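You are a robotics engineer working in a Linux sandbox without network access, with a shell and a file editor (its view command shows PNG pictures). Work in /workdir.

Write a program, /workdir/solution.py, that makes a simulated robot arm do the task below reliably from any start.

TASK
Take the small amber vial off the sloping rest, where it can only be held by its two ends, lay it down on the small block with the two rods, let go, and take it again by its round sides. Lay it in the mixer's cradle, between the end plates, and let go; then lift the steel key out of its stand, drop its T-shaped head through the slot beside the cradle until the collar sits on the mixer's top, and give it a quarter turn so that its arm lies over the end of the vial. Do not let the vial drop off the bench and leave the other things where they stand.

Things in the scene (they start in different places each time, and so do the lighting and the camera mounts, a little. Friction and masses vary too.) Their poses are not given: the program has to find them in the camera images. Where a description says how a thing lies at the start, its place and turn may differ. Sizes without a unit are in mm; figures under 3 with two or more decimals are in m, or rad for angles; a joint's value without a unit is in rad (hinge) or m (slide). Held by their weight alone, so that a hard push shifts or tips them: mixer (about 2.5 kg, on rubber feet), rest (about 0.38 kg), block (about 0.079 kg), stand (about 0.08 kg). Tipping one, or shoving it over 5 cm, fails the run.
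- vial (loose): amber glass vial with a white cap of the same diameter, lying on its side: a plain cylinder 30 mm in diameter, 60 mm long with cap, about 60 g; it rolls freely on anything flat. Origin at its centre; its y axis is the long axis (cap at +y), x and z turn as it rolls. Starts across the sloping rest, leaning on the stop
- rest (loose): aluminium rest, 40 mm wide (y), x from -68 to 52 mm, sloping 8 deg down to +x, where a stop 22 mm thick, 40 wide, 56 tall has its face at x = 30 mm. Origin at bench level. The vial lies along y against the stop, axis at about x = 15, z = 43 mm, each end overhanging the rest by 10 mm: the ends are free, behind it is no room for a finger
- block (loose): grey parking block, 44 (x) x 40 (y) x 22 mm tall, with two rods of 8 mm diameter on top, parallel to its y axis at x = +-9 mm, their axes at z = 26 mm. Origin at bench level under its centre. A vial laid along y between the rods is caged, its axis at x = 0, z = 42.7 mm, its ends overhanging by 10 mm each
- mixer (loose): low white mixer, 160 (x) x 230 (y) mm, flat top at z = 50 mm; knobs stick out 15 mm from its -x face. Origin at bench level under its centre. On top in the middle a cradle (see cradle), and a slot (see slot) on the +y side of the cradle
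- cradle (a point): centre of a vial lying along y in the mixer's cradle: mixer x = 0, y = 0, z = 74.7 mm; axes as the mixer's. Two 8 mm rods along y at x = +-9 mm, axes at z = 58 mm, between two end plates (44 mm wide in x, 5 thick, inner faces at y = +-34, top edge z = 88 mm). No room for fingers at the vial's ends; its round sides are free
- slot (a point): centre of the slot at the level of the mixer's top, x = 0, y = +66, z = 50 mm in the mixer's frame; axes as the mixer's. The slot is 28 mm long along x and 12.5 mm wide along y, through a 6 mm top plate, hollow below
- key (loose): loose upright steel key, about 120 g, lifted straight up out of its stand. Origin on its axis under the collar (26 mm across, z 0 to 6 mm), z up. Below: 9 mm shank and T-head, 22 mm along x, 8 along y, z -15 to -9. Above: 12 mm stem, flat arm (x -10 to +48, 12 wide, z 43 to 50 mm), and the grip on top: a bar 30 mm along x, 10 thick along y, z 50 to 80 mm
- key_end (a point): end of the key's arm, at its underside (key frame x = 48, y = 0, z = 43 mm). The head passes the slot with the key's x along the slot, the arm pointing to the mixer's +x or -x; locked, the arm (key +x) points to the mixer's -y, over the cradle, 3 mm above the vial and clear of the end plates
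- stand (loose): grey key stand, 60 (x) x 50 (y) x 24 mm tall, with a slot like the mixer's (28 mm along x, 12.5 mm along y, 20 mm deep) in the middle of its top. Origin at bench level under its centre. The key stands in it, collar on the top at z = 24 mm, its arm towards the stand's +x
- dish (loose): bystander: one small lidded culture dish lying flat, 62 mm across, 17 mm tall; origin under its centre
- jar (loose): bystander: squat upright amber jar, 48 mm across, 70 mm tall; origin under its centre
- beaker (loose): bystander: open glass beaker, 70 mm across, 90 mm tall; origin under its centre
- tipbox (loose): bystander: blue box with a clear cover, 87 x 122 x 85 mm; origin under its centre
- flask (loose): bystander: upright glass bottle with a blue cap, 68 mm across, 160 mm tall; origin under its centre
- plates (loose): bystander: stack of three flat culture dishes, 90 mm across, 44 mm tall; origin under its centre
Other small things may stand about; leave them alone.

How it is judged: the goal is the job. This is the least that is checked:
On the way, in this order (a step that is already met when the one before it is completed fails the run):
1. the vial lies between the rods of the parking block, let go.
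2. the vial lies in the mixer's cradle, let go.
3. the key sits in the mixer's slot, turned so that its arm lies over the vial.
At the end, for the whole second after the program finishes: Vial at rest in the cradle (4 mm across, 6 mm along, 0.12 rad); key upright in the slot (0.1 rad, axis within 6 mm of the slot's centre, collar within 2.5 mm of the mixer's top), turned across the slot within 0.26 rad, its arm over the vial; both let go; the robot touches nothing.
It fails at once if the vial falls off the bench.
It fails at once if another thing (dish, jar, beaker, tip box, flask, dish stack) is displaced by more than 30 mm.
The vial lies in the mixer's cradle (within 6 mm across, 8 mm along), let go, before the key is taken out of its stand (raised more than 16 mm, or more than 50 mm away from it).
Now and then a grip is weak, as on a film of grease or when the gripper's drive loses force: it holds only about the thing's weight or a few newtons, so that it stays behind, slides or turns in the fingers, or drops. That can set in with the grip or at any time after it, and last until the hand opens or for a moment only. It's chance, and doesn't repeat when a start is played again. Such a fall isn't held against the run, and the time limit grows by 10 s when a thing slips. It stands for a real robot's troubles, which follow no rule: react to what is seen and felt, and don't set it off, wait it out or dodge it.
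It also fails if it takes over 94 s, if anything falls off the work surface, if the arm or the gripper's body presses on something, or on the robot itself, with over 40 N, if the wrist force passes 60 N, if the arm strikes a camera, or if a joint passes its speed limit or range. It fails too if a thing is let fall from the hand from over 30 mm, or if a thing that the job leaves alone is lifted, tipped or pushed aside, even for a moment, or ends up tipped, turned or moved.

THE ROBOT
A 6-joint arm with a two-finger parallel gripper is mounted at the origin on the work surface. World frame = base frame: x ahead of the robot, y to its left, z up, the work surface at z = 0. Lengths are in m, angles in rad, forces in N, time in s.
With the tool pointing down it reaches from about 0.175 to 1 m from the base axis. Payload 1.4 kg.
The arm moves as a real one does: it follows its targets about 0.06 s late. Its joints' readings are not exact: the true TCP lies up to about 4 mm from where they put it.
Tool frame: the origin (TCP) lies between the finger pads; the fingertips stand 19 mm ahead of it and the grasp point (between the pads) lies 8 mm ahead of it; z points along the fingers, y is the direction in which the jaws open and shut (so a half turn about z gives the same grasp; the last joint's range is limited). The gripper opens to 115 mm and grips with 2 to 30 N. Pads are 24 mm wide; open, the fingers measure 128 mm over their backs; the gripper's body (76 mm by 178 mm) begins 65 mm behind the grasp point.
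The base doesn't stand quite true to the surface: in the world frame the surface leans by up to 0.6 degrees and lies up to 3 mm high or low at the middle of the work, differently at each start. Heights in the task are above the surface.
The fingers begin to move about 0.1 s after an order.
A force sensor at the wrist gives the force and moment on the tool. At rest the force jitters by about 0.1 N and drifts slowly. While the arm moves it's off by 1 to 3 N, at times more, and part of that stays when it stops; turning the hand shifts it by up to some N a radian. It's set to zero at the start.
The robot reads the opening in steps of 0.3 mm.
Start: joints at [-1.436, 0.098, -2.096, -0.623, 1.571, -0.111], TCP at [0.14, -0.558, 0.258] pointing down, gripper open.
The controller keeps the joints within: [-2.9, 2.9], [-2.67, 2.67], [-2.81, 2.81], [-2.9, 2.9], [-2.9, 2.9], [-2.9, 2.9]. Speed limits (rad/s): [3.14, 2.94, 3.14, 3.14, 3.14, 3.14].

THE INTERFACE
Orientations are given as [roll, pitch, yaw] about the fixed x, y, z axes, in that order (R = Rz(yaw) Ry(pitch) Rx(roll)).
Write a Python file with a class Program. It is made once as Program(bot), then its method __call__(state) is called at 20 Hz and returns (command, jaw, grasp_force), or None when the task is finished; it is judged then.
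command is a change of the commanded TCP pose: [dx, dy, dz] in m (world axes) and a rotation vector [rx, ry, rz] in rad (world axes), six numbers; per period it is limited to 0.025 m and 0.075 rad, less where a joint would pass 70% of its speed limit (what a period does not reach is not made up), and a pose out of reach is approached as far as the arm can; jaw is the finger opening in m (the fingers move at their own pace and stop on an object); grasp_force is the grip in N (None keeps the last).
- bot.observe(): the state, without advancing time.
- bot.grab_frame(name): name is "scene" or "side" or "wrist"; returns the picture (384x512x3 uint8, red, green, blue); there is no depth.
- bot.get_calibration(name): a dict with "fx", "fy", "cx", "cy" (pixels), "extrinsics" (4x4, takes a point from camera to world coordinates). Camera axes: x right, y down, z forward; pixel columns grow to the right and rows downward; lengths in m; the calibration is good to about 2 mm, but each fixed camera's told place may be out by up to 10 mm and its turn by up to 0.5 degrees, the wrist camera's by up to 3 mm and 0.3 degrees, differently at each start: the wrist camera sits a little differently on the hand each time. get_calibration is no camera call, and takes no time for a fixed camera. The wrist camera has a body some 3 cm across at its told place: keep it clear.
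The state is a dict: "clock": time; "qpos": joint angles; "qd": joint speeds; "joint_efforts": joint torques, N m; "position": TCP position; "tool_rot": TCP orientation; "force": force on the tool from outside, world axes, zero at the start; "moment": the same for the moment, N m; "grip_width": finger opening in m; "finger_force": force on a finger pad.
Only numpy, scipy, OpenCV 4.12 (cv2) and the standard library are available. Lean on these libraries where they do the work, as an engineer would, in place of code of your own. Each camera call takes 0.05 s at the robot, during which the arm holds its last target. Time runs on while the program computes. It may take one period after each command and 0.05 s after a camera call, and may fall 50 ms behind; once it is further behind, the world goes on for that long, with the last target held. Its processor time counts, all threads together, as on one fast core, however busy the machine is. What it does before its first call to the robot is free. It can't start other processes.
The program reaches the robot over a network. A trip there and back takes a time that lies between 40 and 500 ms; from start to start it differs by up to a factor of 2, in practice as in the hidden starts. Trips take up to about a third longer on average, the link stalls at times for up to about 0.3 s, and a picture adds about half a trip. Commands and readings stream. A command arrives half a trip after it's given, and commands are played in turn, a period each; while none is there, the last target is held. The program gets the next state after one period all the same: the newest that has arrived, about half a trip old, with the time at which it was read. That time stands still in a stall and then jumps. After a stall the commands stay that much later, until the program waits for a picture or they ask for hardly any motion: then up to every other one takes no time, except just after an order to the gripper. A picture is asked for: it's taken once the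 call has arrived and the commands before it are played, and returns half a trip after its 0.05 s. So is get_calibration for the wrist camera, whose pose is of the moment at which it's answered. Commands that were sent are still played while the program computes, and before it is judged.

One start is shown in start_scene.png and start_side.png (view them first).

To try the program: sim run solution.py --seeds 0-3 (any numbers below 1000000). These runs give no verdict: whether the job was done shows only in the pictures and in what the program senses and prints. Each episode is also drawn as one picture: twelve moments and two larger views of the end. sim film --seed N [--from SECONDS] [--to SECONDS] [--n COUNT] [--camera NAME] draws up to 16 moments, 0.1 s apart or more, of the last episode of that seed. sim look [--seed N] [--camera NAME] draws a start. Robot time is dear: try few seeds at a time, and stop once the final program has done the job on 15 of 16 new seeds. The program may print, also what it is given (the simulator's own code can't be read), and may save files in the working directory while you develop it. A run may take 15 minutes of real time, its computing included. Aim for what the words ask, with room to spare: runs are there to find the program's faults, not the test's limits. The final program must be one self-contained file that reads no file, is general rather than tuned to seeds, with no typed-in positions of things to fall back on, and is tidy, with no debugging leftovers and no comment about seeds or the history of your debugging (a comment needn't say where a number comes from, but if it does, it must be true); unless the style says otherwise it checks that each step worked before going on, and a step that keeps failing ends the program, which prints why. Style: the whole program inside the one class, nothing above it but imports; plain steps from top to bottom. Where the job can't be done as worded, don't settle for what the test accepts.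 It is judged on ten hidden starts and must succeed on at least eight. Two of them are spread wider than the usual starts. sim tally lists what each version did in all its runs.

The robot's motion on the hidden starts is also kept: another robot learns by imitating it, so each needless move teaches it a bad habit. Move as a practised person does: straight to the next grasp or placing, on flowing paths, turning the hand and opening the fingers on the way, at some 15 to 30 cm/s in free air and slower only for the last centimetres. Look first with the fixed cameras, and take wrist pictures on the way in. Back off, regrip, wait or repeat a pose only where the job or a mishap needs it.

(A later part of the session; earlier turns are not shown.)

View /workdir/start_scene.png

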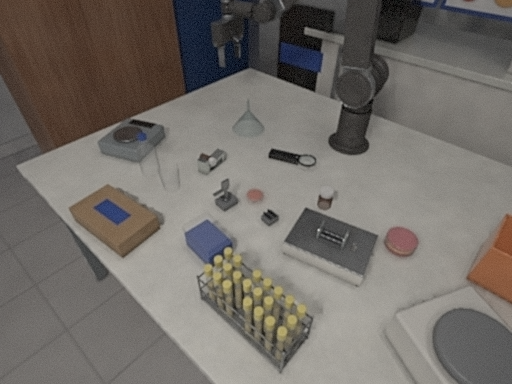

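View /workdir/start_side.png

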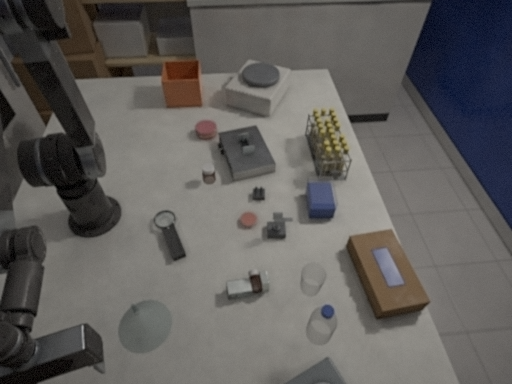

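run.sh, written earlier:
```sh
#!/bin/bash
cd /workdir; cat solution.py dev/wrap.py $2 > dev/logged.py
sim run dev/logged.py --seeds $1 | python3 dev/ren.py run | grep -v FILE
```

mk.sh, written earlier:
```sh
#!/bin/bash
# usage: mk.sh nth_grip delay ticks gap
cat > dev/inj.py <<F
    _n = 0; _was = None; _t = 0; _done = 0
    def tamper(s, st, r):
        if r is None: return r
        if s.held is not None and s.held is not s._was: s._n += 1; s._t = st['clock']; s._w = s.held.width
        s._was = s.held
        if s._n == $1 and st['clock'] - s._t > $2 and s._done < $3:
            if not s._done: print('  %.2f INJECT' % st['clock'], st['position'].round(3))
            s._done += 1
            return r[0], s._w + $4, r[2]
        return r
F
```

```bash
cd /workdir && wc -l solution.py && sed -n 1,400p solution.py
```

```bash
cd /workdir && sed -n 400,900p solution.py
```

```bash
cd /workdir && cat dev/run.sh dev/mk.sh dev/wrap.py; cat dev/inj.py; sim tally; ls
```

```text
859 solution.py
import itertools
from types import SimpleNamespace

import cv2
import numpy as np
from scipy.ndimage import convolve1d
from scipy.spatial import ConvexHull
from scipy.spatial.transform import Rotation


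class Program:
    """Vial from the rest to the block to the mixer's cradle, then lock it in with the key.

    Poses are 4x4 matrices. Things are found by matching the edges of their stated shapes: roughly in
    the fixed cameras, exactly in a wrist picture on the way in. Whatever moves the arm is a generator
    that yields one command per period.
    """

    PERIOD = 0.05
    FAST, BRISK, NEAR, FEEL, CREEP = 0.28, 0.16, 0.08, 0.03, 0.012  # m/s
    TURN_RATE = 1.35                                                # rad/s
    LIGHT_GRIP, GRIP, FIRM_GRIP, TOUCH = 4.0, 14.0, 22.0, 5.0       # N
    TWIST_LIMIT = 2.75                                              # rad, kept inside the last joint's range
    TRIES = 5
    # Where the vial's centre or the key's origin lies in each fixture's frame.
    SEATS = {"vial": {"rest": (0, 0, 0.043), "block": (0, 0, 0.0427), "mixer": (0, 0, 0.0747)},
             "key": {"stand": (0, 0, 0.024), "mixer": (0, 0.066, 0.05)}}
    # Kinds of grip: the thing, its width between the pads, and the fingers' opening around it.
    GRIPS = {"ends": ("vial", 0.06, 0.078), "sides": ("vial", 0.03, 0.046),
             "flats": ("key", 0.01, 0.03), "slanted": ("key", 0.03, 0.048), "stem": ("key", 0.012, 0.03)}

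    class Mishap(Exception):
        """A step did not come out as planned."""

    def __init__(self, bot):
        cv2.setNumThreads(1)
        self.build_models()
        self.bot = bot
        self.state = bot.observe()
        self.aim = self.coordinates(self.hand())
        self.jaw, self.force = self.state["grip_width"], self.GRIP
        self.held = None     # the grip on the thing in the hand
        self.things = {}     # pose of the vial or key, while it lies as last seen
        self.last_held = {}  # where the hand was when it last had the vial or key
        self.script = self.job()

    def __call__(self, state):
        self.state = state
        return next(self.script, None)

    # ---------------------------------------------------------------- the job

    def job(self):
        self.survey()
        self.calibrate_wrist()
        for step in (self.park_vial, self.cradle_vial, self.lock_key):
            for _ in range(self.TRIES):
                try:
                    yield from step()
                    break
                except self.Mishap as mishap:
                    print(f"{self.state['clock']:.1f} s, {step.__name__}: {mishap}")
                    self.things.clear()
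            else:
                print(f"Giving up: {step.__name__} failed {self.TRIES} times.")
                break
        if not self.held:
            yield from self.glide((self.raised(self.target(), 0.05), self.BRISK))

    def park_vial(self):
        """Take the vial by its ends and lay it on the block."""
        if not self.held:
            yield from self.find("vial", "ends")
            if self.is_seated("vial", "block"):
                return
            yield from self.take("ends")
        yield from self.lay_vial("block")

    def cradle_vial(self):
        """Take the vial by its round sides and lay it in the cradle."""
        while not (self.held and self.held.kind == "sides"):
            if self.held:  # only the ends of a dropped vial could be reached
                yield from self.lay_vial("block")
            yield from self.find("vial", "sides")
            if self.is_seated("vial", "mixer"):
                return
            yield from self.take("sides")
        yield from self.lay_vial("mixer")

    def lock_key(self):
        """Take the key, put it through the slot and turn it over the vial."""
        in_slot = False
        while not (self.held and self.held.kind == "flats"):
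            if self.held:
                yield from self.right_key()
            yield from self.find("key", "flats")
            if self.is_locked():
                return
            in_slot = self.is_seated("key", "mixer")
            yield from self.take("flats")
        if not in_slot:
            yield from self.insert_key()
        yield from self.turn_key()

    def lay_vial(self, fixture):
        flip = self.pose(yaw=0 if abs(self.twist(self.hand_for(self.seat("vial", fixture)))) < self.TWIST_LIMIT else np.pi)
        yield from self.visit(fixture, lambda: self.hand_for(self.seat("vial", fixture) @ flip))
        goal = self.hand_for(self.seat("vial", fixture) @ flip)
        yield from self.glide((self.above(goal), self.BRISK), (self.raised(goal, 0.025), self.BRISK),
                              (self.raised(goal, 0.005), self.NEAR), (goal, self.FEEL), feel=True)
        if self.aim[2] - goal[2, 3] > 0.006:
            raise self.Mishap(f"the vial met something above its seat on the {fixture}")
        laid = self.level(self.hand() @ self.held.in_hand)
        yield from self.release(self.held.width + 0.016)
        if not (self.spot("vial", self.wrist_view(), [laid], 0.004, 0.0007) and self.is_seated("vial", fixture)):
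            raise self.Mishap(f"the vial does not lie between the rods of the {fixture}")

    def insert_key(self):
        flip = min((self.pose(yaw=yaw) for yaw in (0, np.pi)),
                   key=lambda flip: abs(self.twist(self.hand_for(self.seat("key", "mixer") @ flip))))
        speed = self.FEEL if self.held.kind == "flats" else self.CREEP
        for x, y in ((0, 0), (0, 0), (0, 0.0025), (0, -0.0025), (0.004, 0), (-0.004, 0)):
            yield from self.visit("mixer", lambda: self.hand_for(self.seat("key", "mixer") @ flip))
            goal = self.hand_for(self.seat("key", "mixer") @ flip @ self.pose((x, y, -0.001)))
            yield from self.glide((self.raised(goal, 0.048), self.BRISK), (self.raised(goal, 0.02), self.NEAR), (goal, speed), feel=True)
            if self.aim[2] - goal[2, 3] < 0.005:
                return
            print(f"{self.state['clock']:.1f} s: the key's head caught on the slot's rim")
            speed = self.CREEP
        raise self.Mishap("the key does not go through the slot")

    def turn_key(self):
        key, locked = self.target() @ self.held.in_hand, self.locked_pose()
        turns = np.linspace(0, self.yaw_of(self.inverse(key) @ locked), 7)[1:]
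        yield from self.glide(*[(self.hand_for(pose), self.NEAR) for pose in self.turned(key, turns)])
        yield from self.release(0.028)
        if not (self.spot("key", self.wrist_view(), self.turned(locked, np.arange(-0.2, 0.21, 0.1)), 0.004, 0.002) and self.is_locked()):
            raise self.Mishap("the key's arm does not lie over the vial")

    def right_key(self):
        """A fallen key held at a slant is stood up in the slot; one held by its stem is first laid down where there is room."""
        held = self.held
        if held.kind == "slanted":
            yield from self.insert_key()
        else:
            goal = self.hand_for(self.clear_place(held.hand @ held.in_hand))
            yield from self.approach(goal)
            yield from self.glide((self.above(goal), self.BRISK), (self.raised(goal, 0.012), self.BRISK), (goal, self.CREEP), feel=True)
        self.things["key"] = self.target() @ held.in_hand
        yield from self.release(held.opening)
        yield from self.look_again("key", "flats")

    def seat(self, name, fixture):
        return self.places[fixture] @ self.pose(self.SEATS[name][fixture])

    def locked_pose(self):
        return self.seat("key", "mixer") @ self.pose(yaw=-np.pi / 2)

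    def is_seated(self, name, fixture):
        offset = self.inverse(self.seat(name, fixture)) @ self.things[name]
        axis, room = (1, (0.007, 0.008, 0.007)) if name == "vial" else (2, (0.006, 0.005, 0.004))
        return np.all(np.abs(offset[:3, 3]) < room) and abs(offset[axis, axis]) > np.cos(0.12)

    def is_locked(self):
        return self.is_seated("key", "mixer") and abs(self.yaw_of(self.inverse(self.locked_pose()) @ self.things["key"])) < 0.15

    # ---------------------------------------------------------------- choosing a grip

    def choose_grip(self, name, kind):
        """The cheapest grip on the vial or key as it lies: of the kind asked for and upright, unless something is in the way."""
        pose = self.things[name]
        loose = not any(self.is_seated(name, fixture) for fixture in self.SEATS[name])
        grips = self.vial_grips(pose) if name == "vial" else self.key_grips(pose)
        for grip in grips:
            known, unknown = self.obstruction(grip, pose)
            grip.loose, grip.blocked = loose, known > 0
            grip.cost += 2 * (grip.kind != kind) + 0.1 * abs(self.coordinates(grip.hand)[3] - self.aim[3])
            grip.cost += (5 * grip.blocked + 0.2 * unknown if loose else 0.5 * known) + 100 * (abs(self.twist(grip.hand)) > self.TWIST_LIMIT)
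        return min(grips, key=lambda grip: grip.cost)

    def grip(self, kind, pose, in_hand, cost):
        name, width, opening = self.GRIPS[kind]
        return SimpleNamespace(name=name, kind=kind, width=width, opening=opening, hand=pose @ self.inverse(in_hand), in_hand=in_hand,
                               cost=cost, force=self.FIRM_GRIP if kind == "slanted" else self.GRIP)

    def vial_grips(self, vial):
        grips = []
        for quarter, lean in itertools.product(range(4), (0, 0.2, -0.2, 0.45, -0.45)):
            kind = ("ends", "sides")[quarter % 2]
            in_hand = self.pose((0, 0, 0.013 if lean else 0.011), yaw=quarter * np.pi / 2, roll=np.pi)
            cap_reversed = kind == "sides" and abs(self.twist(self.seat("vial", "mixer") @ self.inverse(in_hand))) > self.TWIST_LIMIT
            cost = abs(lean) + (0, 0, 0.4, 0.1)[quarter] + 0.3 * cap_reversed
            grips.append(self.grip(kind, vial @ self.pose(pitch=lean), in_hand, cost))
        return grips

    def key_grips(self, key):
        """An upright key is taken by its bar's flats; one lying flat across the bar, at a slant that lets the hand stand it up."""
        grips = []
        if key[2, 2] > 0.8:
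            for yaw in (0, np.pi):
                grip = self.grip("flats", key, self.pose((0, 0, 0.074), yaw=yaw, roll=np.pi), 0.15 * yaw)
                if self.is_seated("key", "mixer"):
                    grip.cost += 50 * (abs(self.twist(grip.hand) + self.yaw_of(self.inverse(key) @ self.locked_pose())) > self.TWIST_LIMIT)
                grips.append(grip)
            return grips
        y_up = self.pose(yaw=0 if key[2, 1] > 0 else np.pi)
        for yaw in (-np.pi / 2, np.pi / 2):
            for slant in (0.65, 0.5):
                pad_corner = y_up @ self.pose((0, -0.0035, 0.07), roll=np.pi / 2 + slant)
                hand = pad_corner @ self.pose((0, -0.012, -0.019), yaw=yaw)
                grips.append(self.grip("slanted", key, self.inverse(hand), 0.5 * (yaw > 0) - slant))
            hand = y_up @ self.pose((0, 0.014, 0.0245), roll=np.pi / 2) @ self.pose(yaw=yaw)
            grips.append(self.grip("stem", key, self.inverse(hand), 1.0))
        return grips

    def clear_place(self, key):
        """A pose on the bench near this one where the lying key can be laid down and taken at a slant."""
        options = []
        for shift in self.grid(0.15, 0.15, 0.05).reshape(-1, 3):
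            spot = np.clip(key[:3, 3] + shift, (0.35, -0.4, 0), (0.7, 0.4, 0))
            spot[2] = self.bench_height(spot) + 0.014
            for pose in self.turned_flat(self.pose(spot - key[:3, 3]) @ key, np.arange(6) * np.pi / 3):
                grip = self.key_grips(pose)[0]
                known, unknown = self.obstruction(grip, pose, self.box((-35, 0, 35, 55), (0,), (-25, 0, 25, 50, 90)))
                twists = [abs(self.twist(hand)) for hand in (grip.hand, self.hand_for(pose))]
                options.append((5 * known + 0.2 * unknown + np.linalg.norm(shift) + 0.1 * twists[0] + 100 * (max(twists) > 2.4), pose))
        return min(options, key=lambda option: option[0])[1]

    def obstruction(self, grip, pose, extra=np.empty((0, 3))):
        """How many points of the open hand lie in the bench or a known thing, and how many in anything that the fixed cameras saw at the start."""
        half = grip.opening * 500
        hand = np.vstack([self.box((-12, 0, 12), (-half - 8, -half, half, half + 8), (19, 5, -10, -25, -40)),
                          self.box((-38, 0, 38), np.linspace(-89, 89, 9), (-57, -80, -110)),
                          self.box((-15, 15), (-15, 15), (-15, 15)) + self.mount[:3, 3]])
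        points = np.vstack([self.apply(grip.hand, hand), self.apply(pose, extra)])
        known = points[:, 2] < pose[2, 3] - 0.013
        for shape, fixture in (("bare rest", "rest"), ("block", "block"), ("mixer", "mixer"), ("flask", "flask"),
                               ("stand" if grip.name == "vial" else "bare stand", "stand")):
            model = self.models[shape]
            depth = self.apply(self.inverse(self.places[fixture]), points) @ model.planes[:, :3].T + model.planes[:, 3]
            known |= np.maximum.reduceat(depth, model.first_plane, axis=1).min(axis=1) < 0.004
        return known.sum(), np.min([self.sample(view, "clutter", points[None]) for view in self.fixed_views], axis=0).sum()

    # ---------------------------------------------------------------- handling

    def take(self, kind):
        grip = self.choose_grip(self.GRIPS[kind][0], kind)
        if grip.loose and grip.blocked:
            raise self.Mishap(f"there is no room for the hand where the {grip.name} lies")
        start, end = self.aim, self.coordinates(grip.hand)
        turn, lift = (end - start) * (0, 0, 0, 1, 1, 1), np.array([0, 0, 0.034, 0, 0, 0])
        if start[2] > end[2] + 0.03:
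            legs = [grip.opening, (self.above(grip.hand), self.BRISK), (self.raised(grip.hand, 0.015), self.BRISK)]
        elif np.linalg.norm(turn) > 0.15 or np.linalg.norm(end[:2] - start[:2]) > 0.006:
            # Hop over the thing to its other sides; fingers wider than the vial's diagonal may turn as they rise.
            early = 0.2 if self.jaw > 0.07 else 0.0
            legs = [(self.matrix(start + lift + early * turn), self.BRISK), (self.matrix((start + end) / 2 + lift), self.BRISK),
                    grip.opening, (self.matrix(end + lift - 0.08 * turn), self.BRISK), (self.raised(grip.hand, 0.012), self.BRISK)]
        else:
            legs = []
        self.last_grip, self.last_held[grip.name] = grip, grip.hand
        touched = yield from self.glide(*legs, (grip.hand, self.CREEP if grip.loose else self.NEAR), feel=True)
        if touched and self.aim[2] > end[2] + 0.007:
            yield from self.glide((self.raised(self.target(), 0.05), self.BRISK))
            raise self.Mishap(f"a finger met something on the way down to the {grip.name}")
        if touched:
            yield from self.glide((self.raised(self.target(), 0.001), self.NEAR))

        self.jaw, self.force, widths = 0.0, grip.force, []
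        while len(widths) < 30 and not (len(widths) > 3 and widths[-1] < grip.width + 0.004 and widths[-2] - widths[-1] < 0.0007):
            yield from self.wait(self.PERIOD)
            widths.append(self.state["grip_width"])
        if abs(widths[-1] - grip.width) > 0.004:
            raise self.Mishap(f"the fingers closed to {widths[-1] * 1000:.0f} mm on the {grip.name}")
        grip.width, grip.hand = widths[-1], self.target()
        self.held = grip
        del self.things[grip.name]

    def release(self, opening):
        self.held, self.jaw = None, opening
        yield from self.wait(self.PERIOD * 3 + max(opening - self.state["grip_width"], 0) / 0.15)

    def watch_grip(self, velocity):
        """Stop if the thing has left the fingers; put it back if the grip turns weak before it is off its seat."""
        held = self.held
        if self.state["grip_width"] < held.width - 0.005:
            self.held, self.jaw = None, held.opening
            if velocity[2] > -0.001:
                for share in (0.8, 0.6, 0.4, 0.2):
                    yield self.command(self.aim + share * velocity)
            else:
                yield from self.back_off()
            raise self.Mishap(f"the {held.name} slipped out of the fingers")
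        self.last_held[held.name] = self.hand()
        if self.state["finger_force"] < 0.4 * held.force and 0 < velocity[2] and np.linalg.norm(self.aim[:3] - held.hand[:3, 3]) < 0.014:
            self.held, self.force = None, self.LIGHT_GRIP
            yield from self.glide((held.hand, self.NEAR))
            raise self.Mishap(f"the grip on the {held.name} is weak")

    def check_hold(self, view):
        """Measure how the thing lies in the hand: between the pads it can slide, and turn about the jaws' axis."""
        held, hand = self.held, self.hand()
        model, across = self.models[held.name], np.abs(held.in_hand[1, :3]) > 0.7
        spread = np.r_[np.where(across, 0.0005, 0.002), np.where(across, 0.02, 0.003)]
        pose, quality = self.fit(model, view, hand @ held.in_hand, spread)
        turns = [0] if held.kind == "ends" else np.arange(-0.72, 0.73, 0.08)
        pivot = self.pose((0, 0, 0.01))
        guesses = [hand @ pivot @ self.pose(pitch=turn) @ self.inverse(pivot) @ held.in_hand for turn in turns]
        shifts = (self.grid(0.016, 0.014, 0.002)[..., (0, 2, 1)] + (0, 0, 0.008)) @ hand[:3, :3].T
        slipped, slipped_quality = self.fit(model, view, self.search(model, [view], guesses, shifts)[0], spread)
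        if slipped_quality > quality + 0.08:
            pose = slipped
        held.in_hand = self.inverse(hand) @ pose
        view.blockers.append((model, pose))

    def hand_for(self, pose):
        """The hand pose that puts the held thing at this pose."""
        return pose @ self.inverse(self.held.in_hand)

    # ---------------------------------------------------------------- motion

    def approach(self, goal):
        """Travel clear of everything to just short of the goal, and take a wrist picture there."""
        start = self.target()
        key_held = bool(self.held) and self.held.name == "key"
        route = np.linspace(start[:2, 3], goal[:2, 3], 30)
        tall = [0.09] + [height for name, reach, height in (("flask", 0.1, 0.16), ("stand", 0.09, 0.0 if key_held else 0.104))
                         if np.linalg.norm(route - self.places[name][:2, 3], axis=1).min() < reach]
        hanging = 0.089 if key_held else 0.026 if self.held else 0.019
        height = max(max(tall) + hanging + 0.018, goal[2, 3] + 0.062)
        rise, legs = height - start[2, 3], []
        if rise > 0.01:
            legs += [(self.raised(start, min(0.02, rise)), self.BRISK), (self.raised(start, rise), self.FAST)]
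        way = (route[-1] - route[0]) / max(np.linalg.norm(route[-1] - route[0]), 0.06)
        look = self.pose((*(-0.02 * way), height - goal[2, 3])) @ goal
        # The camera looks past the hand on its +x side, so do not stop beyond the goal in that direction.
        look = look @ self.pose((min(0.02 * way @ goal[:2, 0] - 0.006, 0), 0, 0))
        legs += [(self.pose((*(-0.02 * way), 0)) @ look, self.FAST), (look, self.NEAR)]
        yield from self.glide(*legs)
        return self.wrist_view()

    def above(self, goal):
        """The point over the goal where the way in from the present height turns straight down."""
        return self.raised(goal, max(self.aim[2] - goal[2, 3] - 0.025, 0.03))

    def glide(self, *legs, feel=False):
        """Follow (pose, speed) legs with rounded corners; a bare number among them sets the jaw from there on.

        With feel, stop on meeting something below, and return whether that happened.
        """
        knots, times, orders = [self.aim], [0.0], []
        for leg in legs:
            if np.isscalar(leg):
                orders.append((times[-1], leg))
                continue
            knots.append(self.coordinates(leg[0]))
            change = knots[-1] - knots[-2]
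            rate = self.TURN_RATE * (1 if np.linalg.norm(change[4:]) < 0.2 else 0.7)
            times.append(times[-1] + max(np.linalg.norm(change[:3]) / leg[1], np.linalg.norm(change[3:]) / rate, 1e-3))
        ticks = np.arange(-3, times[-1] / self.PERIOD + (17 if feel else 5)) * self.PERIOD
        window = np.hanning(11)[1:-1]
        path = np.transpose([np.interp(ticks, times, column) for column in np.transpose(knots)])
        path = convolve1d(path, window / window.sum(), axis=0, mode="nearest")
        forces = []
        for tick, point in zip(ticks, path):
            while orders and orders[0][0] <= tick:
                self.jaw = orders.pop(0)[1]
            velocity = point - self.aim
            yield self.command(point)
            if self.held:
                yield from self.watch_grip(velocity)
            forces.append(self.state["force"][2])
            if feel and forces[-1] - np.median(forces) > self.TOUCH:
                yield from self.back_off()
                return True
            if feel and np.allclose(point, path[-1], atol=1e-6) and self.state["position"][2] < point[2] + 0.004:
                break
        return False

    def back_off(self):
        """The commands run ahead of the arm: take them back up to the height that it has reached."""
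        height = self.state["position"][2]
        while self.aim[2] < height - 1e-6:
            yield self.command(self.aim + (0, 0, min(height - self.aim[2], 0.012), 0, 0, 0))

    def wait(self, seconds):
        for _ in range(round(seconds / self.PERIOD)):
            yield self.command(self.aim)

    def command(self, point):
        turn = Rotation.from_matrix(self.matrix(point)[:3, :3] @ self.target()[:3, :3].T).as_rotvec()
        step, self.aim = point[:3] - self.aim[:3], point
        return np.r_[step, turn], self.jaw, self.force

    def hand(self):
        return self.pose(self.state["position"], *self.state["tool_rot"][::-1])

    def target(self):
        return self.matrix(self.aim)
```

```text

    def matrix(self, point):
        return self.pose(point[:3], point[3], point[4], point[5] + np.pi)

    def coordinates(self, pose):
        """A hand pose as position, yaw, pitch and roll from pointing down; the yaw is the one the last joint can reach."""
        roll, pitch, _ = Rotation.from_matrix(pose[:3, :3] * (1, -1, -1)).as_euler("xyz")
        return np.r_[pose[:3, 3], self.heading(pose) + self.twist(pose), pitch, roll]

    def twist(self, pose):
        """The hand's yaw relative to the arm, which is what the last joint has to supply."""
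        return (self.yaw_of(pose) - self.heading(pose) + np.pi) % (2 * np.pi) - np.pi

    @staticmethod
    def heading(pose):
        """The first joint's angle for a hand pose: the wrist sits 64 mm to the side of the arm's plane."""
        return np.arctan2(pose[1, 3], pose[0, 3]) - 0.064 / np.hypot(*pose[:2, 3])

    # ---------------------------------------------------------------- finding the fixtures

    def survey(self):
        """Find the mixer, rest, stand, block and flask with the two fixed cameras."""
        views = self.fixed_views = [self.fixed_view(name) for name in ("scene", "side")]
        mixer, ahead = self.models["mixer"], np.array([0.55, 0, 0])
        rough = self.search(mixer, views, self.turned(self.pose(ahead), np.arange(-1.5, 1.55, 0.1)), self.grid(0.28, 0.5, 0.014), 48)[0]
        seen = []
        for view in views:
            pose = self.search(mixer, [view], self.turned(rough, np.arange(-0.12, 0.13, 0.04)), self.grid(0.03, 0.03, 0.003), 128)[0]
            seen.append(self.fit(mixer, view, pose, (0.01, 0.01, 1e-4, 1e-4, 1e-4, 0.05), (2, 1.5, 1))[0])
        self.reconcile(views, seen)
        self.places, self.spares = {"mixer": self.mean(seen)}, {"mixer": []}

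        # Spots of the right shade are the candidates; the edges decide between them.
        area = self.grid(0.3, 0.51, 0.006) + ahead
        taken = np.all(np.abs(self.apply(self.inverse(self.places["mixer"]), area)[..., :2]) < (0.1, 0.135), axis=2)
        for name, shade, height, size, count, trust, yaws in (("rest", "amber", 0.047, 4, 4, 0.3, np.arange(-1.5, 1.6, 0.2)),
                                                              ("stand", "grey", 0.015, 7, 10, 0.1, np.arange(-1.5, 1.6, 0.25)),
                                                              ("block", "grey", 0.015, 5, 5, 0.5, np.arange(-0.75, 0.8, 0.25))):
            model, options, slack = self.models[name], [], 0.016 if name == "rest" else 0.008
            for spot, cue in self.peaks(np.where(taken, -1, self.blobs(views, shade, area + (0, 0, height), size)), area, count):
                pose = self.search(model, views, self.turned(self.pose(spot), yaws), self.grid(0.021, 0.021, 0.003))[0]
                poses, scores = zip(*[self.search(model, [view], self.turned(pose, (-0.1, 0, 0.1)), self.grid(slack, slack, 0.002), 128)
                                      for view in views])
                options.append(((np.mean(scores) + min(scores)) / 2 + trust * cue, poses))
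            options = sorted(options, key=lambda option: -option[0])
            self.places[name], *self.spares[name] = [self.mean(poses) for _, poses in options[:3]]
            if name == "rest":
                self.reconcile(views, options[0][1])
            taken |= np.linalg.norm(area - self.places[name][:3, 3], axis=2) < 0.05
        self.places["flask"] = self.pose(self.peaks(self.blobs(views, "blue", area + (0, 0, 0.152), 5), area, 1)[0][0])

    def reconcile(self, views, poses):
        """Each fixed camera's told place is a little off: shift both until they agree on a thing that they saw at these poses."""
        for view, pose in zip(views, poses):
            view.pose = self.pose(self.mean(poses)[:3, 3] - pose[:3, 3]) @ view.pose

    def calibrate_wrist(self):
        """Correct the wrist camera's told mount by where it sees the finger pads."""
        image, self.wrist = self.bot.grab_frame("wrist"), self.bot.get_calibration("wrist")
        self.state = self.bot.observe()
        told = self.inverse(self.hand()) @ self.wrist["extrinsics"]
        view = self.make_view(image, dict(self.wrist, extrinsics=told))
        gap = self.state["grip_width"] * 500 + 0.2
        pads = self.model([self.box((-10.75, 10.75), (side * gap, side * (gap + 3)), (-28, 18.5)) for side in (-1, 1)], 0.001)
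        shifts = self.grid(0.006, 0.005, 0.00075) + np.arange(-0.006, 0.004, 0.00075)[:, None, None, None] * (0, 0, 1)
        pose = self.search(pads, [view], [np.eye(4)], shifts, 150)[0]
        pose, quality = self.fit(pads, view, pose, [0.003] * 6, (2, 1.5, 1.5, 1))
        self.mount = self.inverse(pose) @ told if quality > 0.6 else told

    def visit(self, fixture, goal):
        """Go to a fixture and measure its pose; if it is not there, try the survey's other candidates. goal() gives the hand pose."""
        first = self.places[fixture]
        for self.places[fixture] in [first] + self.spares[fixture]:
            view = yield from self.approach(goal())
            if self.held:
                self.check_hold(view)
            if self.locate(fixture, view):
                self.spares[fixture] = []
                return view
        self.places[fixture] = first
        raise self.Mishap(f"the wrist camera does not find the {fixture}")

    def locate(self, fixture, view):
        model, guess = self.models[fixture], self.places[fixture]
        if fixture == "mixer" and self.held.name == "key":
            view.blockers.append((self.models["vial"], self.seat("vial", "mixer")))
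        flips = {"block": (0, np.pi / 2), "mixer": (0,)}.get(fixture, (0, np.pi))
        yaws = np.add.outer(flips, np.arange(-0.3, 0.31, 0.06)).ravel()
        pose = self.search(model, [view], self.turned(guess, yaws), self.grid(0.03, 0.03, 0.002), 120)[0]
        pose = self.search(model, [view], self.turned(pose, (-0.03, 0, 0.03)), self.grid(0.007, 0.007, 0.001), 200)[0]
        if fixture == "block" and pose[0, 0] < 0:
            pose = pose @ self.pose(yaw=np.pi)
        pose, quality = self.fit(model, view, pose, (0.005, 0.005, 0.002, 0.008, 0.008, 0.1), (2, 1.5, 1.5) if fixture == "block" else (4, 3, 2, 1.5, 1.5))
        if quality < (0.6 if fixture == "block" else 0.5):
            return False
        if fixture == "rest":  # the first close look also tells roughly how far off the survey is
            for other in self.places:
                self.places[other] = self.pose(0.5 * (pose[:3, 3] - guess[:3, 3])) @ self.places[other]
        self.places[fixture] = pose
        return True

    # ---------------------------------------------------------------- finding the vial and the key

    def find(self, name, kind):
        """Measure the pose of the vial or key: at its home the first time, after a mishap wherever it has come to lie."""
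        if name in self.things:
            return
        if name not in self.last_held:
            home = "rest" if name == "vial" else "stand"
            self.things[name] = self.seat(name, home)
            grip = self.choose_grip(name, kind)
            self.jaw = grip.opening
            view = yield from self.visit(home, lambda: self.seat(name, home) @ self.inverse(grip.in_hand))
        else:
            yield from self.release(self.last_grip.opening)
            view = self.wrist_view()
            grip = self.last_grip
            if grip.loose and np.linalg.norm(grip.hand[:3, 3] - self.aim[:3]) < 0.06 and self.spot(name, view, [grip.hand @ grip.in_hand], 0.012, 0.0005):
                return
        if self.spot_in_seat(name, view, 0.06):
            return

        below = self.last_held.get(name, self.hand())[:2, 3]
        lookout = self.matrix(np.r_[below, 0.21, np.clip(self.aim[3], -1.5, 1.5), 0, 0])
        yield from self.glide((self.raised(self.target(), max(0.17 - self.aim[2], 0)), self.BRISK), (lookout, self.BRISK))
        view = self.wrist_view()
        if not self.spot_in_seat(name, view, 0.2):
            self.things[name] = self.hunt_vial(view) if name == "vial" else self.hunt_key(view)
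        yield from self.look_again(name, kind)

    def look_again(self, name, kind):
        """Go in on a thing whose pose is roughly known and measure it; a vial must also have stopped rolling."""
        for _ in range(6):
            grip = self.choose_grip(name, kind)
            self.jaw, before = grip.opening, self.things[name]
            view = yield from self.approach(grip.hand)
            if self.spot_in_seat(name, view, 0.06):
                return
            yaws = np.add.outer((0, np.pi) if name == "vial" else (0,), np.arange(-0.2, 0.21, 0.05)).ravel()
            if self.spot(name, view, self.turned_flat(before, yaws), 0.021, 0.001):
                if np.linalg.norm((self.things[name] - before)[:2, 3]) < 0.008:
                    return
            else:
                self.things[name] = self.hunt_vial(view) if name == "vial" else self.hunt_key(view)
        raise self.Mishap(f"the {name} is not to be found lying still")

    def spot_in_seat(self, name, view, within):
        """Look for the vial or key in the seats near the hand."""
        for fixture in self.SEATS[name]:
            seat = self.seat(name, fixture)
            yaws = np.arange(-np.pi, np.pi, np.pi / 24) if (name, fixture) == ("key", "mixer") else (0, np.pi)
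            if np.linalg.norm(seat[:2, 3] - self.aim[:2]) < within and self.spot(name, view, self.turned(seat, yaws), 0.006, 0.001):
                return True
        return False

    def spot(self, name, view, guesses, reach, height_spread):
        """Look for the vial or key near some guesses, and note its pose if it is there."""
        model = self.models[name]
        fixtures = [("bare rest", "rest"), ("bare stand", "stand"), ("mixer", "mixer")]
        view = SimpleNamespace(**vars(view))
        view.blockers = view.blockers + [(self.models[shape], self.places[fixture]) for shape, fixture in fixtures
                                         if np.linalg.norm(self.places[fixture][:3, 3] - guesses[0][:3, 3]) < 0.11]
        pose = self.search(model, [view], guesses, self.grid(reach, reach, 0.0015), 100)[0]
        upward = np.abs(pose[2, :3]) > 0.7
        tilts = (0.01, 0.001, 0.01) if name == "vial" else (0.01, 0.01, 0.01)
        pose, quality = self.fit(model, view, pose, np.r_[np.where(upward, height_spread, 0.003), np.where(upward, 0.06, tilts)])
        if quality < 0.53 or (name == "vial" and self.amber_share(view, pose) < 0.4):
            return False
        self.things[name] = pose
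        return True

    def amber_share(self, view, vial):
        self.add_shades(view, 61)
        return self.sample(view, "amber", self.apply(vial, self.box((-6, 0, 6), (-18, -10, -2, 6), (4,)))[None]).mean()

    def hunt_vial(self, wrist):
        """The best match among the amber spots that were not there at the start, in all three cameras."""
        views = [self.add_shades(wrist, 61)] + [self.fixed_view(name) for name in ("scene", "side")]
        for view, early in zip(views[1:], self.fixed_views):
            view.pose = early.pose
        area = self.grid(0.48, 0.78, 0.006) + (0.48, 0, 0)
        area[..., 2] = self.support(area) + 0.015
        now = [np.maximum(self.blobs([view], "amber", area, 5), 0) for view in views]
        early = cv2.dilate(np.maximum(*[self.sample(view, "amber", area) for view in self.fixed_views]), np.ones((3, 3)))
        options = []
        for spot, cue in self.peaks(np.sum(now, axis=0) * (1 - 0.8 * early), area, 4):
            guesses = self.turned(self.pose(spot), np.arange(-np.pi, np.pi, np.pi / 16))
            pose, score = self.search(self.models["vial"], views, guesses, self.grid(0.018, 0.018, 0.002))
            options.append((3 * score + cue, pose))
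        return max(options, key=lambda option: option[0])[1]

    def hunt_key(self, view):
        """The best match for the key lying on either flat side below the hand."""
        model, options = self.models["key"], []
        area = self.grid(0.13, 0.13, 0.0025) + (*self.aim[:2], 0)
        area[..., 2] = self.support(area)
        middle = area[len(area) // 2, len(area) // 2]
        for side, yaw in itertools.product((0, np.pi), np.arange(-np.pi, np.pi, np.pi / 24)):
            lying = self.pose(middle + (0, 0, 0.0093), yaw, roll=np.pi / 2 + 0.108) @ self.pose((0, 0, -0.04), side)
            options.append(self.search(model, [view], [lying], area - middle))
        fits = [self.fit(model, view, pose, (0.003, 0.0007, 0.003, 0.01, 0.08, 0.01)) for pose, _ in sorted(options, key=lambda option: -option[1])[:6]]
        return max(fits, key=lambda fit: fit[1])[0]

    def support(self, points):
        """Height of the bench, or of the mixer's top, under each point."""
        mixer = self.places["mixer"]
        on_mixer = np.all(np.abs(self.apply(self.inverse(mixer), points)[..., :2]) < (0.08, 0.115), axis=-1)
        return np.where(on_mixer, mixer[2, 3] + 0.05, self.bench_height(points))

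    def bench_height(self, points):
        """Interpolated between the fixtures, nearer ones counting for more."""
        bases = np.array([self.places[fixture][:3, 3] for fixture in ("rest", "block", "stand", "mixer")])
        weights = 1 / (np.sum((points[..., None, :2] - bases[:, :2]) ** 2, axis=-1) + 0.01)
        return weights @ bases[:, 2] / weights.sum(axis=-1) + 0.001

    # ---------------------------------------------------------------- pictures

    def fixed_view(self, name):
        return self.add_shades(self.make_view(self.bot.grab_frame(name), self.bot.get_calibration(name)), 15)

    def wrist_view(self):
        image = self.bot.grab_frame("wrist")
        self.state = self.bot.observe()
        hand = self.hand()
        self.aim = self.aim + 0.6 * np.r_[hand[:3, 3] - self.aim[:3], 0, 0, 0]  # the summed commands may drift from the arm
        view = self.make_view(image, dict(self.wrist, extrinsics=hand @ self.mount))
        finger = self.pose((0, self.state["grip_width"] / 2, 0))
        view.blockers = [(self.models["finger"], pose @ finger) for pose in self.turned(hand, (0, np.pi))]
        view.last_row = 335  # below this the gripper fills the picture
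        return view

    @staticmethod
    def make_view(image, calibration):
        """A picture with its camera, its brightness and redness slopes, and its edge directions as doubled angles."""
        colour = cv2.GaussianBlur(image.astype(np.float32), (0, 0), 0.8) + 30
        light = cv2.log(cv2.cvtColor(colour, cv2.COLOR_RGB2GRAY))
        red = cv2.GaussianBlur(cv2.log(colour[..., 0] / colour[..., 1]), (0, 0), 0.8)
        slope = cv2.merge([cv2.Sobel(cv2.merge([light, red]), -1, dx, 1 - dx, scale=1 / 8) for dx in (1, 0)])
        size, angle = cv2.cartToPolar(slope[..., 0], slope[..., 2])
        edges = cv2.GaussianBlur(cv2.merge(cv2.polarToCart(size ** 2 / (size ** 2 + 0.02 ** 2), 2 * angle)), (0, 0), 1.0)
        lens = np.array([[calibration["fx"], 0, calibration["cx"]], [0, calibration["fy"], calibration["cy"]], [0, 0, 1]])
        return SimpleNamespace(image=image, slope=slope, edges=edges, lens=lens, pose=calibration["extrinsics"], blockers=[], last_row=379)

    @staticmethod
    def add_shades(view, window):
        """Note how amber, dark grey, blue or simply unlike the bench around it each pixel is, from 0 to 1."""
        small = cv2.resize(view.image, None, fx=0.25, fy=0.25, interpolation=cv2.INTER_AREA)
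        bench = cv2.resize(cv2.medianBlur(small, window), view.image.shape[1::-1]).astype(np.float32)
        ratio = cv2.log((cv2.GaussianBlur(view.image, (0, 0), 1.0).astype(np.float32) + 10) / (bench + 10))
        dark = np.clip((-ratio[..., 1] - 0.15) / 0.45, 0, 1)
        red = cv2.GaussianBlur(ratio[..., 0] - ratio[..., 1], (0, 0), 0.8)
        blue = ratio[..., 2] - ratio[..., 1]
        view.shades = dict(amber=dark * np.clip((red - 0.03) / 0.1, 0, 1),
                           grey=dark * np.clip((0.09 - red) / 0.06, 0, 1) * np.clip(2 - np.abs(blue) / 0.12, 0, 1),
                           blue=np.clip((blue - red - 0.15) / 0.25, 0, 1),
                           clutter=np.clip((np.abs(ratio[..., 1]) + 2 * np.abs(blue - red) - 0.1) / 0.15, 0, 1))
        return view

    def sample(self, view, shade, area):
        return cv2.remap(view.shades[shade], self.project(view, area).astype(np.float32), None, cv2.INTER_LINEAR)

    def blobs(self, views, shade, area, size):
        """How much each point of a grid looks like a spot of this shade, so many cells across, in all the views."""
        maps = [self.sample(view, shade, area) for view in views]
        maps = [cv2.blur(each, (size, size)) - cv2.blur(each, (3 * size, 3 * size)) for each in maps]
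        return (np.mean(maps, axis=0) + np.min(maps, axis=0)) / 2

    @staticmethod
    def peaks(cue, area, count):
        """The grid points with the highest cue, well apart, each with its cue."""
        found = []
        for _ in range(count):
            best = np.unravel_index(cue.argmax(), cue.shape)
            found.append((area[best], cue[best]))
            cue = np.where(np.hypot(area[..., 0] - area[best][0], area[..., 1] - area[best][1]) < 0.045, -1, cue)
        return found

    def search(self, model, views, poses, shifts, count=64):
        """Of every pose moved by every shift, the one whose edges agree best with the pictures, and its score."""
        shifts = shifts.reshape(-1, 3)
        table = np.zeros((len(poses), len(shifts)))
        for view, (row, pose) in itertools.product(views, zip(table, poses)):
            points, along = self.outline(model, pose, view)
            if len(points) < 10:
                continue
            pick = np.linspace(0, len(points) - 1, count).astype(int)
            normal = self.edge_pixels(view, pose, points[pick], along[pick])[1].astype(np.float32)
            to_pixels = view.pose[:3, :3] @ view.lens.T
            rays = ((self.apply(pose, points[pick]) - view.pose[:3, 3]) @ to_pixels).astype(np.float32)
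            moves = (shifts @ to_pixels).astype(np.float32)
            u, v, w = (np.add.outer(rays[:, k], moves[:, k]) for k in range(3))
            found = cv2.remap(view.edges, u / w, v / w, cv2.INTER_NEAREST)
            row += (normal[:, 0] ** 2 - normal[:, 1] ** 2) @ found[..., 0] + 2 * normal.prod(axis=1) @ found[..., 1]
        row, column = np.unravel_index(table.argmax(), table.shape)
        return self.pose(shifts[column]) @ poses[row], table.max() / (count * len(views))

    def fit(self, model, view, guess, spread, reaches=(4, 3, 2, 1.5, 1.5)):
        """Pull the model's edges onto the picture's; spread is how far each of its six coordinates may stray.

        Returns the pose and the share of the outline that found an edge.
        """
        step, stiffness = np.zeros(6), np.array(spread) ** -2.0
        points, along = self.outline(model, guess, view)
        pixels = self.project(view, self.apply(guess, points))
        inside = np.all((pixels > 4) & (pixels < (507, view.last_row)), axis=1)
        points, along = points[inside], along[inside]
        if len(points) < 10:
            return guess, 0.0
        for reach in reaches:
            pose = self.nudged(guess, step)
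            pixels, normal = self.edge_pixels(view, pose, points, along)
            gaps, weights = self.nearest_edges(view, pixels, normal, reach)
            moved = [self.project(view, self.apply(self.nudged(pose, 1e-5 * axis), points)) for axis in np.eye(6)]
            rows = np.sum(normal * (moved - pixels), axis=2).T / 1e-5
            change = np.zeros(6)
            for _ in range(4):
                robust = weights / (1 + ((gaps - rows @ change) / (0.5 * reach)) ** 2) / 1.5 ** 2
                change = np.linalg.solve(rows.T * robust @ rows + np.diag(stiffness), rows.T @ (robust * gaps) - stiffness * step)
            step += change
        return self.nudged(guess, step), weights.sum() / max(len(weights), 40)

    @staticmethod
    def nearest_edges(view, pixels, normal, reach):
        """For each pixel the distance along its normal to the most likely edge, and how likely that is."""
        offsets = np.arange(-2 * reach, 2 * reach + 0.1, 0.5)
        lines = (pixels[:, None] + offsets[:, None] * normal[:, None]).astype(np.float32)
        slope = cv2.remap(view.slope, lines, None, cv2.INTER_LINEAR)
        profile = np.linalg.norm(slope[..., :2] * normal[:, None, :1] + slope[..., 2:] * normal[:, None, 1:], axis=2)
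        left, mid, right, offsets = profile[:, :-2], profile[:, 1:-1], profile[:, 2:], offsets[1:-1]
        merit = ((mid >= left) & (mid > right)) * mid ** 2 / (mid ** 2 + 0.025 ** 2) * np.exp(-0.5 * (offsets / reach) ** 2)
        best = np.arange(len(pixels)), merit.argmax(axis=1)
        return offsets[best[1]] + 0.25 * (right - left)[best] / np.maximum(2 * mid - left - right, 1e-9)[best] * (merit[best] > 0), merit[best]

    def outline(self, model, pose, view):
        """The model's edge points that the camera can see, and their directions."""
        eye = view.pose[:3, 3]
        facing = np.einsum("nij,nj->ni", model.normals, self.apply(self.inverse(pose), eye) - model.points) > 0
        keep = np.flatnonzero((facing[:, 0] != facing[:, 1]) | (model.sharp & facing[:, 0]))
        for solid, place in [(model, pose)] + view.blockers:
            points = self.apply(self.inverse(place) @ pose, model.points[keep])
            depth = points @ solid.planes[:, :3].T + solid.planes[:, 3] + 0.0003
            rate = (self.apply(self.inverse(place), eye) - points) @ solid.planes[:, :3].T + 1e-12
            enter = np.maximum.reduceat(np.where(rate < 0, -depth / rate, 0), solid.first_plane, axis=1)
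            leave = np.minimum.reduceat(np.where(rate > 0, -depth / rate, 1), solid.first_plane, axis=1)
            keep = keep[np.all(np.maximum(enter, 0) >= leave, axis=1)]
        return model.points[keep], model.along[keep]

    def edge_pixels(self, view, pose, points, along):
        pixels = self.project(view, self.apply(pose, points))
        tangent = self.project(view, self.apply(pose, points + 1e-4 * along)) - pixels
        return pixels, tangent[:, ::-1] * (1, -1) / np.linalg.norm(tangent, axis=1, keepdims=True)

    @staticmethod
    def project(view, points):
        rays = (points - view.pose[:3, 3]) @ view.pose[:3, :3] @ view.lens.T
        return rays[..., :2] / rays[..., 2:]

    # ---------------------------------------------------------------- shapes (sizes in mm)

    def build_models(self):
        box, rod = self.box, self.rod
        vial = [rod((0, -30, 0), (0, 14.3, 0), 15), rod((0, 14.3, 0), (0, 30, 0), 15)]
        key = [box((-11, 11), (-4, 4), (-15, -9)), rod((0, 0, -9), (0, 0, 0), 4.5), rod((0, 0, 0), (0, 0, 6), 13),
               rod((0, 0, 6), (0, 0, 43), 6), box((-10, 48), (-6, 6), (43, 50)), box((-15, 15), (-5, 5), (50, 80))]
        # The rest's frame is put under the vial, 15 mm along x from its stated origin.
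        ramp = box((-83, 15), (-20, 20), (22, 28))
        ramp[:, 2] -= np.tan(np.radians(8)) * ramp[:, 0]
        rest, stand = [ramp, box((15, 37), (-20, 20), (0, 56))], [box((-30, 30), (-25, 25), (0, 24))]
        shapes = {
            "vial": vial, "key": key, "bare rest": rest, "bare stand": stand,
            "rest": rest + [solid + self.SEATS["vial"]["rest"] for solid in vial],
            "stand": stand + [solid + self.SEATS["key"]["stand"] for solid in key[2:]],
            # The block's top counts twice, since shadows can pass for its rods; its edges are rounded off by about 0.5 mm.
            "block": [box((-21.5, 21.5), (-19.5, 19.5), (low, 22)) for low in (0, 21.9)] + [rod((x, -20, 26), (x, 20, 26), 4) for x in (-9, 9)],
            "mixer": [box((-80, 80), (-115, 115), (4, 50)), box((-14, 14), (59.75, 72.25), (49.9, 50.1)),
                      box((-22, 22), (34, 39), (50, 88)), box((-22, 22), (-39, -34), (50, 88)),
                      rod((-9, -34, 58), (-9, 34, 58), 4), rod((9, -34, 58), (9, 34, 58), 4)],
            # These two only hide or obstruct, and are drawn on the large side.
            "flask": [np.vstack([rod((0, 0, 0), (0, 0, 105), 42), rod((0, 0, 0), (0, 0, 164), 22)])],
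            "finger": [np.vstack([box((-14, 14), (-1, 8), (20, 21)), box((-14, 14), (-1, 18), (-60, -59))])]}
        self.models = {name: self.model(solids) for name, solids in shapes.items()}

    @staticmethod
    def model(solids, spacing=0.003):
        """Points along the edges of some convex solids, with the faces that meet there and the planes that bound each solid."""
        rows, planes, run = [], [], 0.5
        for corners in solids:
            hull = ConvexHull(corners)
            planes.append(np.unique(hull.equations.round(6), axis=0))
            for (face, corner), other in np.ndenumerate(hull.neighbors):
                normals = hull.equations[[face, other], :3]
                if other < face or normals[0] @ normals[1] > 0.999:
                    continue
                start, end = corners[np.delete(hull.simplices[face], corner)]
                length = np.linalg.norm(end - start)
                count = int(run + length / spacing) - int(run)
                run += length / spacing
                rows += [[start + (end - start) * (i + 0.5) / count, (end - start) / length, *normals] for i in range(count)]
        rows = np.array(rows)
        return SimpleNamespace(points=rows[:, 0], along=rows[:, 1], normals=rows[:, 2:],
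                               sharp=np.sum(rows[:, 2] * rows[:, 3], axis=1) < 0.7,
                               planes=np.vstack(planes), first_plane=np.cumsum([0] + [len(each) for each in planes[:-1]]))

    @staticmethod
    def box(x, y, z):
        return np.array(list(itertools.product(x, y, z))) / 1000

    @staticmethod
    def rod(start, end, radius):
        turn = np.linspace(0, 2 * np.pi, 24, endpoint=False)
        ring = radius * np.c_[np.cos(turn), np.sin(turn)] @ np.linalg.svd([np.subtract(end, start)])[2][1:]
        return np.vstack([ring + start, ring + end]) / 1000

    # ---------------------------------------------------------------- geometry

    inverse = staticmethod(np.linalg.inv)

    @staticmethod
    def pose(position=(0, 0, 0), yaw=0.0, pitch=0.0, roll=0.0):
        matrix = np.eye(4)
        matrix[:3, :3] = Rotation.from_euler("xyz", [roll, pitch, yaw]).as_matrix()
        matrix[:3, 3] = position
        return matrix

    @staticmethod
    def nudged(pose, step):
        """The pose moved and turned by a six-vector in its own frame."""
        change = np.eye(4)
        change[:3, :3] = Rotation.from_rotvec(step[3:]).as_matrix()
        change[:3, 3] = step[:3]
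        return pose @ change

    def raised(self, pose, height):
        return self.pose((0, 0, height)) @ pose

    def turned(self, pose, yaws):
        return [pose @ self.pose(yaw=yaw) for yaw in yaws]

    def turned_flat(self, pose, yaws):
        """The pose turned about the vertical through its origin."""
        return [self.pose(pose[:3, 3], yaw) @ self.pose(-pose[:3, 3]) @ pose for yaw in yaws]

    def mean(self, poses):
        return self.pose(np.mean([pose[:3, 3] for pose in poses], axis=0), np.mean([self.yaw_of(pose) for pose in poses]))

    def level(self, pose):
        return self.pose(pose[:3, 3], self.yaw_of(pose))

    @staticmethod
    def yaw_of(pose):
        return np.arctan2(pose[1, 0], pose[0, 0])

    @staticmethod
    def apply(pose, points):
        return points @ pose[:3, :3].T + pose[:3, 3]

    @staticmethod
    def grid(reach_x, reach_y, step):
        x, y = np.meshgrid(*[np.arange(-reach, reach + step / 2, step) for reach in (reach_x, reach_y)], indexing="ij")
        return np.dstack([x, y, 0 * x])
```

```text
#!/bin/bash
cd /workdir; cat solution.py dev/wrap.py $2 > dev/logged.py
sim run dev/logged.py --seeds $1 | python3 dev/ren.py run | grep -v FILE
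#!/bin/bash
# usage: mk.sh nth_grip delay ticks gap
cat > dev/inj.py <<F
    _n = 0; _was = None; _t = 0; _done = 0
    def tamper(s, st, r):
        if r is None: return r
        if s.held is not None and s.held is not s._was: s._n += 1; s._t = st['clock']; s._w = s.held.width
        s._was = s.held
        if s._n == $1 and st['clock'] - s._t > $2 and s._done < $3:
            if not s._done: print('  %.2f INJECT' % st['clock'], st['position'].round(3))
            s._done += 1
            return r[0], s._w + $4, r[2]
        return r
F

_Base = Program
import pickle, time, traceback
np.set_printoptions(suppress=True)
class _Bot:
    def __init__(s, bot, rec): s.b, s.rec = bot, rec
    def observe(s): return s.b.observe()
    def get_calibration(s, n):
        c = s.b.get_calibration(n); s.rec['cal'][n] = c; return c
    def grab_frame(s, n):
        im = s.b.grab_frame(n); s.rec['pics'].append((n, im, s.b.observe())); return im
class Program(_Base):
    def __init__(s, bot):
        s.rec = dict(cal={}, pics=[], log=[], fits=[])
        s.f = 'data/tmp_%d.pkl' % time.time_ns(); print('FILE', s.f); s.k = 0
        super().__init__(_Bot(bot, s.rec))
    def fit(s, model, view, guess, spread, *a):
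        r = super().fit(model, view, guess, spread, *a)
        nm = {id(m): k for k, m in s.models.items()}
        s.rec['fits'].append((nm.get(id(model)), [i for i, p in enumerate(s.rec['pics']) if p[1] is view.image][0], view.pose, view.lens, [(nm[id(m)], p) for m, p in view.blockers], guess, r))
        return r
    def __call__(s, st):
        try: r = super().__call__(st)
        except Exception: print(traceback.format_exc()); r = None
        r = s.tamper(st, r)
        s.rec['log'].append((dict(st), s.aim.copy(), s.jaw, s.held.name if s.held else None))
        s.k += 1
        if r is None or s.k % 20 == 0:
            s.rec['places'] = getattr(s, 'places', None)
            pickle.dump(s.rec, open(s.f, 'wb'))
        return r
    def note(s, text, pose):
        print('  %.2f %s' % (s.state['clock'], text), (pose[:3, 3] * 1000).round(1), Rotation.from_matrix(pose[:3, :3]).as_euler('xyz', degrees=True).round(1))
    def locate(s, f, view):
        g = s.places[f]; r = super().locate(f, view); s.note('%s %s q=%.2f' % (f, r, s.rec['fits'][-1][-1][1]), s.inverse(g) @ s.places[f]); return r
    def spot(s, n, view, g, *a):
        r = super().spot(n, view, g, *a); P, q = s.rec['fits'][-1][-1]
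        s.note('spot %s %s q=%.2f a=%.2f at %s' % (n, r, q, s.amber_share(view, P) if n == 'vial' and not r else -1, (P[:3,3]*1000).round()), s.inverse(g[0]) @ P); return r
    def check_hold(s, view):
        g = s.held.in_hand; super().check_hold(view); s.note('hold %.2f %.2f' % (s.rec['fits'][-2][-1][1], s.rec['fits'][-1][-1][1]), s.inverse(g) @ s.held.in_hand)
    def take(s, kind):
        g = s.choose_grip(s.GRIPS[kind][0], kind)
        c = s.coordinates(g.hand); print('  %.2f take %s %s cost %.2f ypr' % (s.state['clock'], g.name, g.kind, g.cost), c[3:].round(2)); yield from super().take(kind)
    def tamper(s, st, r): return r
    _n = 0; _was = None; _t = 0; _done = 0
    def tamper(s, st, r):
        if r is None: return r
        if s.held is not None and s.held is not s._was: s._n += 1; s._t = st['clock']; s._w = s.held.width
        s._was = s.held
        if s._n == 3 and st['clock'] - s._t > 1.0 and s._done < 4:
            if not s._done: print('  %.2f INJECT' % st['clock'], st['position'].round(3))
            s._done += 1
            return r[0], s._w + 0.004, r[2]
        return r
version 1, dev/probe.py: 2 runs, on seeds 0-1; peak wrist force 0 N, highest fall 0 mm, largest shift of a thing to be left alone 0 mm
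version 2, dev/probe.py: 32 runs, on seeds 0-31; peak wrist force 0 N, highest fall 0 mm, largest shift of a thing to be left alone 0 mm
version 3, dev/tour.py: 1 runs, on seeds 13; peak wrist force 2 N, highest fall 0 mm, largest shift of a thing to be left alone 0 mm
version 4, dev/logged.py: 1 runs, on seeds 13; peak wrist force 36 N, highest fall 0 mm, largest shift of a thing to be left alone 0 mm
version 5, dev/logged.py: 8 runs, on seeds 0-7; peak wrist force 11 N, highest fall 0 mm, largest shift of a thing to be left alone 1 mm
version 6, dev/logged.py: 4 runs, on seeds 2,11,14,29; peak wrist force 17 N, highest fall 0 mm, largest shift of a thing to be left alone 1 mm
version 7, dev/logged.py: 3 runs, on seeds 3,8,12; peak wrist force 67 N, highest fall 67 mm, largest shift of a thing to be left alone 0 mm
version 8, dev/logged.py: 3 runs, on seeds 15,18,20; peak wrist force 69 N, highest fall 79 mm, largest shift of a thing to be left alone 18 mm
version 9, dev/logged.py: 3 runs, on seeds 15,18,20; peak wrist force 59 N, highest fall 88 mm, largest shift of a thing to be left alone 39 mm
The program as it stands hasn't run.
a.png
b.png
data
dev
m1.png
m2.png
pics
solution.py
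start_scene.png
start_side.png
```

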